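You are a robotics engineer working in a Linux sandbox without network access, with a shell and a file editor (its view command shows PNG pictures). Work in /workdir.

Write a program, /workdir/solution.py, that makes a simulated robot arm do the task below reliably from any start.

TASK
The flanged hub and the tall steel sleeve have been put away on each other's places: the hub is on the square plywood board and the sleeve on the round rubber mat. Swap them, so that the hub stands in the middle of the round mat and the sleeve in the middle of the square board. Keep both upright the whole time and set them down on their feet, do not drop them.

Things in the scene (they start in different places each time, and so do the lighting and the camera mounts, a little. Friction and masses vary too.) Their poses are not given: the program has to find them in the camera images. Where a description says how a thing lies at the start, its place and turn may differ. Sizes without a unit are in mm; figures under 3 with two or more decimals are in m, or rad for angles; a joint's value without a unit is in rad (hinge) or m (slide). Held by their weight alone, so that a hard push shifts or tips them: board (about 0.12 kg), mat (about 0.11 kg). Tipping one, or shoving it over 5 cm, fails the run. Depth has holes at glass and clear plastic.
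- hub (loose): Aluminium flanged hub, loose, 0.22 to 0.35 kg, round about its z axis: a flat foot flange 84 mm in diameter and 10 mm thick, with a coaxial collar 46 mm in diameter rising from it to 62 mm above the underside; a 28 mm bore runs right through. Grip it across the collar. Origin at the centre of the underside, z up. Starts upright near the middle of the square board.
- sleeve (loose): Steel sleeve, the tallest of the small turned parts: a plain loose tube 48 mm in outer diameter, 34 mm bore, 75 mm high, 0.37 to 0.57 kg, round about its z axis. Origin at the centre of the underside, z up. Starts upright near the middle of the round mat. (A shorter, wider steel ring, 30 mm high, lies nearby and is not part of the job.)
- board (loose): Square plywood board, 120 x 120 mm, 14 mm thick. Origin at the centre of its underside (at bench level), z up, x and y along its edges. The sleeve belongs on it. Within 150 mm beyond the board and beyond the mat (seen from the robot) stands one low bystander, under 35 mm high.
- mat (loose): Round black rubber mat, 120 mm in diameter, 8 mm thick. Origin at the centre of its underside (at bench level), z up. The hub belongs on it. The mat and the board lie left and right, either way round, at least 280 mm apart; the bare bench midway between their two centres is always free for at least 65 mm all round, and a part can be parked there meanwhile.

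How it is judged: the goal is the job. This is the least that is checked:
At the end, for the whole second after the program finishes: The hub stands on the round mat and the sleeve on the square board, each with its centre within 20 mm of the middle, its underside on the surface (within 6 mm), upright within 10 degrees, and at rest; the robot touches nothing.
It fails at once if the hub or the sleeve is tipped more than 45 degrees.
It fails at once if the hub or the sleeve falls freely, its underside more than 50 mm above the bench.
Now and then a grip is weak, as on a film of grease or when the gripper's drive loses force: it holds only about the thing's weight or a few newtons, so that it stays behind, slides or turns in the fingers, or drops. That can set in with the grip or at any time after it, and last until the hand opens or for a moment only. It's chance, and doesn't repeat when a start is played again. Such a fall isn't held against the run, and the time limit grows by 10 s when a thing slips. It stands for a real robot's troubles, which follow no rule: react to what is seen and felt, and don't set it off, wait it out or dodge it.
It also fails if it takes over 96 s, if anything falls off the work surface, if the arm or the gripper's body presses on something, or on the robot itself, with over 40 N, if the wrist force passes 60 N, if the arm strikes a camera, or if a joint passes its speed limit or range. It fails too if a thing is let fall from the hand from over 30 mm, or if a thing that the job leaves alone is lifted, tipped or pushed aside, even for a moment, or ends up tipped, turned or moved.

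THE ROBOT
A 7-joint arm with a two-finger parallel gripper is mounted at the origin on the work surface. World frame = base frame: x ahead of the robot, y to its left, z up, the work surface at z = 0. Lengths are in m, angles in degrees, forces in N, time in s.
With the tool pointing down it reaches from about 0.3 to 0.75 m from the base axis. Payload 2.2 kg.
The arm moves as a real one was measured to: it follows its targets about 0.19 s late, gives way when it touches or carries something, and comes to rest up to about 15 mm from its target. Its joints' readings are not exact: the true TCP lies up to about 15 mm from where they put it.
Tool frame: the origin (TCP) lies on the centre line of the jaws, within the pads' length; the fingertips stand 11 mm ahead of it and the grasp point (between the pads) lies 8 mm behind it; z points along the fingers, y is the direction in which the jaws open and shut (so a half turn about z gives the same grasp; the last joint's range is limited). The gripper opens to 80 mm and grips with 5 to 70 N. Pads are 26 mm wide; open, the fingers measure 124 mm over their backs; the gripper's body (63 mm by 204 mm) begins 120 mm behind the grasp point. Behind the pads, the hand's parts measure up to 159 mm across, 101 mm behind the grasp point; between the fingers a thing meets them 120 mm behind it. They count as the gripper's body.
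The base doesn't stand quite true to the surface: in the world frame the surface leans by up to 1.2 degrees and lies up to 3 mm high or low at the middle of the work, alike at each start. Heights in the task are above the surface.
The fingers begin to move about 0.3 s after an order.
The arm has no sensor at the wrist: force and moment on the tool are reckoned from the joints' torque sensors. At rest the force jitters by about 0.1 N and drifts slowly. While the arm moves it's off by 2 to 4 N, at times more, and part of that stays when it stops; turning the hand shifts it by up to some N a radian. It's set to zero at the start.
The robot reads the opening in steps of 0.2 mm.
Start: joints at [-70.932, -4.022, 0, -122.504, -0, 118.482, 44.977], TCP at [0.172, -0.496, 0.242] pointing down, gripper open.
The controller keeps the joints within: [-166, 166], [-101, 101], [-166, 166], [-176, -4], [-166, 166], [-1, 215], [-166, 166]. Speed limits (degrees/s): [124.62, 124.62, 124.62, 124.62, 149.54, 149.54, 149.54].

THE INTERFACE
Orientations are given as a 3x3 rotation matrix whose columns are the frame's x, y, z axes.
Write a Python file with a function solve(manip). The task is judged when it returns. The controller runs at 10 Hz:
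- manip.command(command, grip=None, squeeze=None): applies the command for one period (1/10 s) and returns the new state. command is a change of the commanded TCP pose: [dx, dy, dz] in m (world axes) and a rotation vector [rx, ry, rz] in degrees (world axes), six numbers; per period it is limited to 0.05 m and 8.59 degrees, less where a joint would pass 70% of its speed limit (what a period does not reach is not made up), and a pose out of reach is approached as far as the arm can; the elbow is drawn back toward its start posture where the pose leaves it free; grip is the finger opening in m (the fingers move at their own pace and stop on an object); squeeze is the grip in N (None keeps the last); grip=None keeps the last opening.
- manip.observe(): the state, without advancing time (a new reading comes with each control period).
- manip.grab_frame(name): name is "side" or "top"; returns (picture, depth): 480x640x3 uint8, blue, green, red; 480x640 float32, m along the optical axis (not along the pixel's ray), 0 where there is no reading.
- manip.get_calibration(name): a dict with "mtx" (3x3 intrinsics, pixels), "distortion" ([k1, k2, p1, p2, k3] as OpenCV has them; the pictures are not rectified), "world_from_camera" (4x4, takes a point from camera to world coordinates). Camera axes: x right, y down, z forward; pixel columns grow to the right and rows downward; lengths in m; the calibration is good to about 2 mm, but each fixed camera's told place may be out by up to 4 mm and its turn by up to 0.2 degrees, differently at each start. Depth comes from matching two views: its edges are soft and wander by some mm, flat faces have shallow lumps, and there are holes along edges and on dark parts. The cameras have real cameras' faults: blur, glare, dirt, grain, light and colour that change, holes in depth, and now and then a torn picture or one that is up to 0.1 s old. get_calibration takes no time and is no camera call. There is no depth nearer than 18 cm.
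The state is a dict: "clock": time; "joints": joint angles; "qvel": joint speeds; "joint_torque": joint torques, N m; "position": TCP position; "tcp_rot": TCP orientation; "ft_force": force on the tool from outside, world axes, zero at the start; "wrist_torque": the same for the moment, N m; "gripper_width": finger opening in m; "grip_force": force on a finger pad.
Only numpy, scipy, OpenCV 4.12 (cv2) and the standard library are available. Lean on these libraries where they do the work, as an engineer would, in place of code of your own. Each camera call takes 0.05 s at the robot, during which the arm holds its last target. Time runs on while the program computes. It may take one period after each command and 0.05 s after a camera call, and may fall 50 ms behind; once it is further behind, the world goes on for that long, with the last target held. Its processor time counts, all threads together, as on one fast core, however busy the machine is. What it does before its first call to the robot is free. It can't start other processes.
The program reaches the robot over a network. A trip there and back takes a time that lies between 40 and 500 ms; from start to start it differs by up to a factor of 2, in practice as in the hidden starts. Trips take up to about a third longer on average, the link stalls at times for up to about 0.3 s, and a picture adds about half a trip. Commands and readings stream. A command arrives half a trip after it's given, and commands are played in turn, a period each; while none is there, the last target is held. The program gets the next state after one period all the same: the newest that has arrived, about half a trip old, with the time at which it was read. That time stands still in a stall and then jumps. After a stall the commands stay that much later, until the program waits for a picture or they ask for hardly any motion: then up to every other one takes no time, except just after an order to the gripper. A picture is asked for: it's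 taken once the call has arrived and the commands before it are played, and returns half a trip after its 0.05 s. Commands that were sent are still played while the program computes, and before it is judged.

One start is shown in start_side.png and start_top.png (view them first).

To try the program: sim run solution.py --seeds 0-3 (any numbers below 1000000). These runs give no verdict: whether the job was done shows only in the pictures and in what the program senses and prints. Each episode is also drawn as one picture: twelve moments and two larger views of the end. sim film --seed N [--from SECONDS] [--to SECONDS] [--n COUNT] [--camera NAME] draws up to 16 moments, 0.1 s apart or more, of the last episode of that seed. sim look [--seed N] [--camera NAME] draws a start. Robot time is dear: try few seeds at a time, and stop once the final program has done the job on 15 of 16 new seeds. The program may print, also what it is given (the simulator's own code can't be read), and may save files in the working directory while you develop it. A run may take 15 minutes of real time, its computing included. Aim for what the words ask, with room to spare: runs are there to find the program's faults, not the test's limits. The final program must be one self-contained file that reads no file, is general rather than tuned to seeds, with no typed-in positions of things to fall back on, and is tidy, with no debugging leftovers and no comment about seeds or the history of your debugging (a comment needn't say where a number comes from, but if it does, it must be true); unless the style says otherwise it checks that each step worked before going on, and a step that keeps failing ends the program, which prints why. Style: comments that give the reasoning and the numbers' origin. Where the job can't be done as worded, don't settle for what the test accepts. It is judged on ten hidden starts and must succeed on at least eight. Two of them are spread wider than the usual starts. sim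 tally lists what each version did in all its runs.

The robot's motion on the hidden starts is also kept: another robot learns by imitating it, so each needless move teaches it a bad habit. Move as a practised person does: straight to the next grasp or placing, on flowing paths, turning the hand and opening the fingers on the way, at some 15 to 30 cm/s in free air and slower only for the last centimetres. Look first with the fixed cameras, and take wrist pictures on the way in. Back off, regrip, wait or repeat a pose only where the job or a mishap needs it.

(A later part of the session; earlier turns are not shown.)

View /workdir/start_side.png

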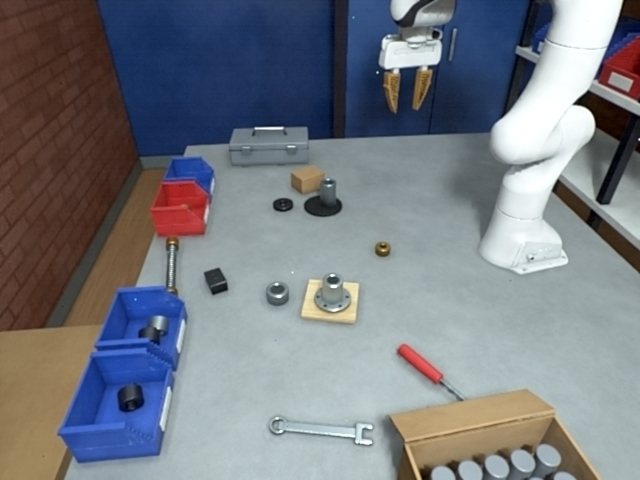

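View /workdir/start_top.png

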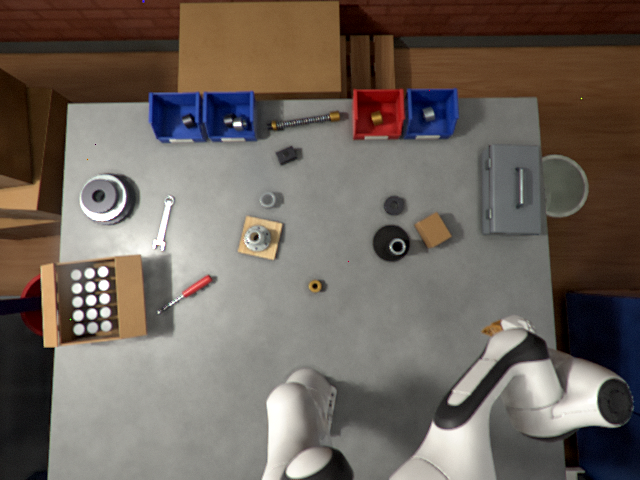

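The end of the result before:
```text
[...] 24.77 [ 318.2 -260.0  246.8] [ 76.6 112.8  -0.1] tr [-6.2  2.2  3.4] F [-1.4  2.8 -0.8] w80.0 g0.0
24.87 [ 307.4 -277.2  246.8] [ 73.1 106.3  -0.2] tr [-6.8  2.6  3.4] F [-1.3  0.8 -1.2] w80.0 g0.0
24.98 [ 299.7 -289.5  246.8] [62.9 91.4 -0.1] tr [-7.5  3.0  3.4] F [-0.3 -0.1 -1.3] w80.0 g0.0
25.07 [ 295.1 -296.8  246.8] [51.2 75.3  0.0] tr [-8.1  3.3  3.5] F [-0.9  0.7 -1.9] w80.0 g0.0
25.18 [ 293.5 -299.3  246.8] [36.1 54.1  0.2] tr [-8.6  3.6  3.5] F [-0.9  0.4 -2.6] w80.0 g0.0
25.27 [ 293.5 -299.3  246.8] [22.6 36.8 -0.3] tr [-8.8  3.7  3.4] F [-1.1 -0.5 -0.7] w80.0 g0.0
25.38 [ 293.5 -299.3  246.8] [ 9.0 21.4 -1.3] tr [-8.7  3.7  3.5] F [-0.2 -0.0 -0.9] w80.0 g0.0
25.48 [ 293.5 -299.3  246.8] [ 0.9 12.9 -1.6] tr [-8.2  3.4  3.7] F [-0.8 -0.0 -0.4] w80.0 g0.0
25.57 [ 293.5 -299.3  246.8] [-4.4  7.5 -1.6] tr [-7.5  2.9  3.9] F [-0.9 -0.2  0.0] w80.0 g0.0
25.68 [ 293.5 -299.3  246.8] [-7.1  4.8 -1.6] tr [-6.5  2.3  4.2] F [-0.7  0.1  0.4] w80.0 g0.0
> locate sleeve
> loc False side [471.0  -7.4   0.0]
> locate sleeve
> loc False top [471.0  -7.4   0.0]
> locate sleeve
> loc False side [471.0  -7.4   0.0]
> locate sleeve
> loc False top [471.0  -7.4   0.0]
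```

View /workdir/pics/film_12_0.png

```bash
cd /workdir; cat > fit.py <<'E'
import pickle,glob,numpy as np
from scipy import optimize
np.set_printoptions(precision=2,suppress=True,linewidth=200)
A=[0,0,0,.0825,-.0825,0,.088];D=[.333,0,.316,0,.384,0,0];AL=np.radians([0,-90,90,90,-90,90,90])
def fk(q,L):
    T=np.eye(4);ax=[];o=[]
    for a,d,al,t in zip(A,D,AL,np.radians(q)):
        c,s,ca,sa=np.cos(t),np.sin(t),np.cos(al),np.sin(al)
        T=T@np.array([[c,-s,0,a],[s*ca,c*ca,-sa,-sa*d],[s*sa,c*sa,ca,ca*d],[0,0,0,1]]);ax.append(T[:3,2]);o.append(T[:3,3])
    p=T[:3,3]+L*T[:3,2];ax=np.array(ax)
    return p,np.vstack([np.cross(ax,p-np.array(o)).T,ax.T])
runs=[]
cal,log,pics=pickle.load(open(sorted(glob.glob('data/e_*'))[0],'rb'));runs.append([(c,s,0) for c,s in log])
for f in sorted(glob.glob('logs/*')):
    r=[];ph=''
    for e in pickle.load(open(f,'rb'))[0]:
        if e[0]=='>':ph=e[1]
        else:
            s=e[3];r.append((e[1]+e[2],s,-1 if ph=='release' or (ph=='set_down' and s['ft_force'][2]>-1.5) else (0 if s['grip_force']<5 else (1 if s['gripper_width']>.0435 else .6))))
    runs.append(r)
s=runs[0][0][1];p,J=fk(s['joints'],0);L=np.linalg.norm(p-s['position']);print('L',L,fk(s['joints'],L)[0]-s['position'])
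def build(r,Kx=750,Kr=15,Kq=np.array([40,30,50,25,35,25,10.])):
    t=np.array([s['clock'] for _,s,_ in r]);c=np.array([x[0] for x in r]);p=np.array([x[1]['position'] for x in r])
    X=[];Y=[];sg=np.zeros(7);S=[];V=[]
    for i in range(len(r)):
        _,J=fk(r[i][1]['joints'],L);v=np.linalg.pinv(J)@np.r_[(c[i]-c[max(i-1,0)])*10,0,0,0]
        sg=np.clip(sg+v*.1/.004,-1,1);S.append(sg)
        if i<9 or abs(t[i]-t[i-8]-.8)>.06 or r[i][2]<0:continue
        C=J[:3]@np.linalg.inv(np.diag(Kq)+J.T@np.diag([Kx]*3+[Kr]*3)@J)
        lag=np.stack([c[i-k]-c[i-4] for k in(1,2,3,5,6,7,8)],1)
        X.append(np.hstack([lag,C*(S[i-4]+S[i-3])/2,C[:,[1,3,5]],(C@J[2])[:,None]*r[i][2]]));Y.append(p[i]-c[i-4]);V.append(np.linalg.norm(c[i-2]-c[i-6])/.4)
    return np.array(X),np.array(Y),np.array(V)
if __name__=='__main__':
  B=[build(r) for r in runs];X,Y,V=(np.concatenate(z) for z in zip(*B))
  for cols in(list(range(7)),list(range(7))+[14,15,16,17],list(range(18))):
    w=np.linalg.lstsq(X[:,:,cols].reshape(-1,len(cols)),Y.ravel(),rcond=None)[0];res=Y-X[:,:,cols]@w
    print(w,'rms',res.std(0)*1e3,'slow',np.sqrt((res[V<.1]**2).mean(0))*1e3,abs(res[V<.1]).max(0)*1e3)
E
python3 fit.py
```

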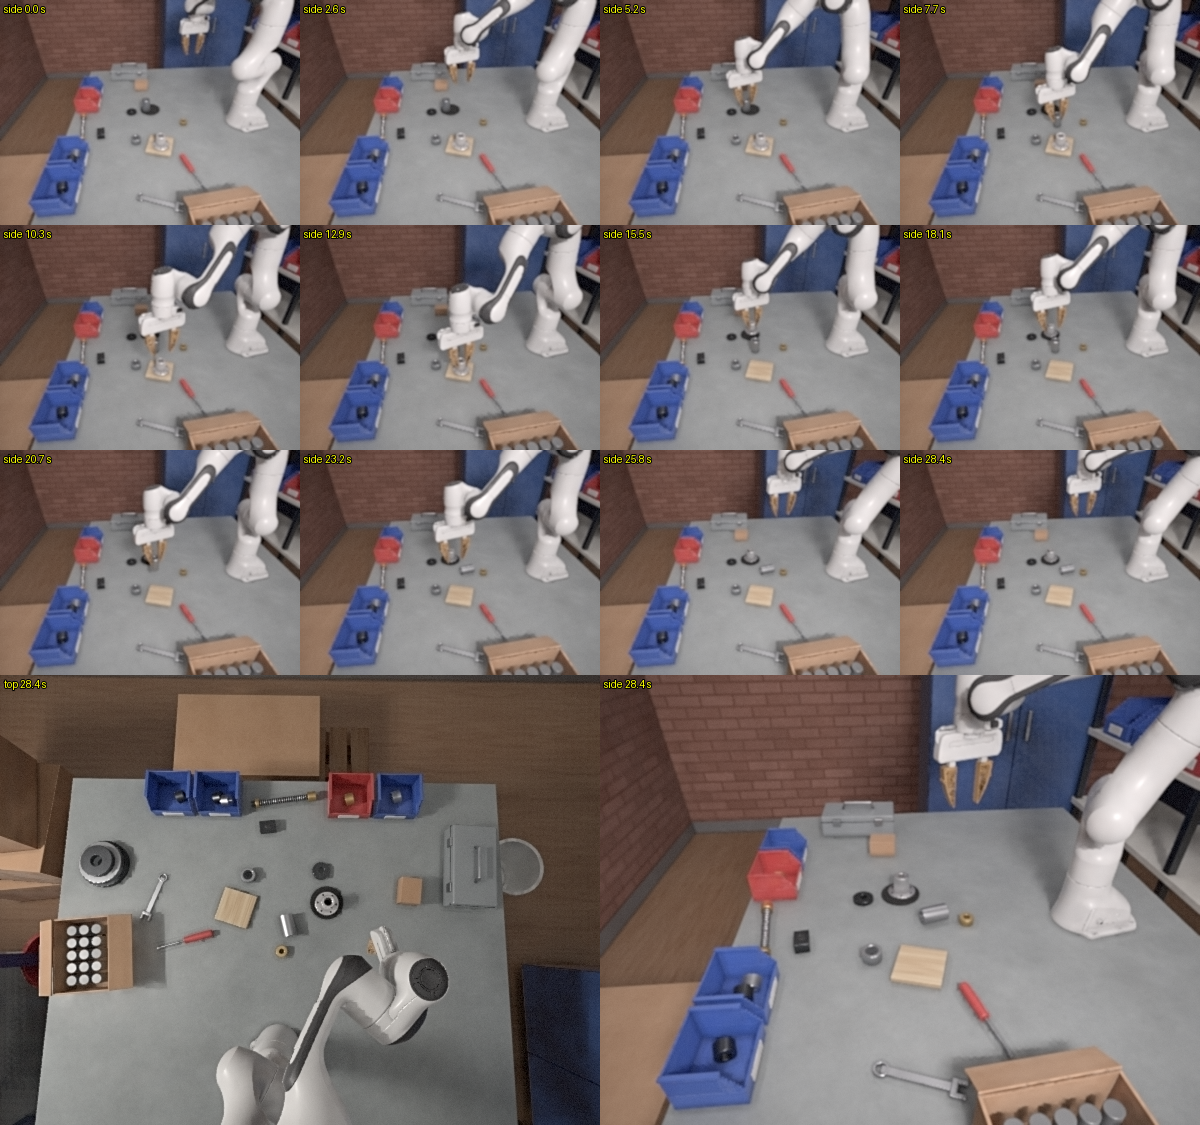

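```text
L 0.3013 [-0. -0.  0.]
[ 0.16 -0.31  0.56  0.34  0.33 -0.45  0.16] rms [5.67 5.5  3.83] slow [5.23 3.96 3.99] [11.7   8.2  13.04]
[ 0.1  -0.19  0.46  0.39  0.24 -0.36  0.11 -2.22 -3.48  4.54 -6.14] rms [5.07 4.96 3.44] slow [3.05 3.2  2.85] [7.74 6.85 8.26]
[ 0.07 -0.1   0.45  0.39  0.02 -0.02 -0.06 -0.63 -1.52 -0.33 -1.57 -3.41 -0.92 -0.36  0.23 -2.67  1.42 -5.42] rms [3.96 4.29 2.89] slow [2.82 2.5  3.02] [8.5  9.12 7.72]
```

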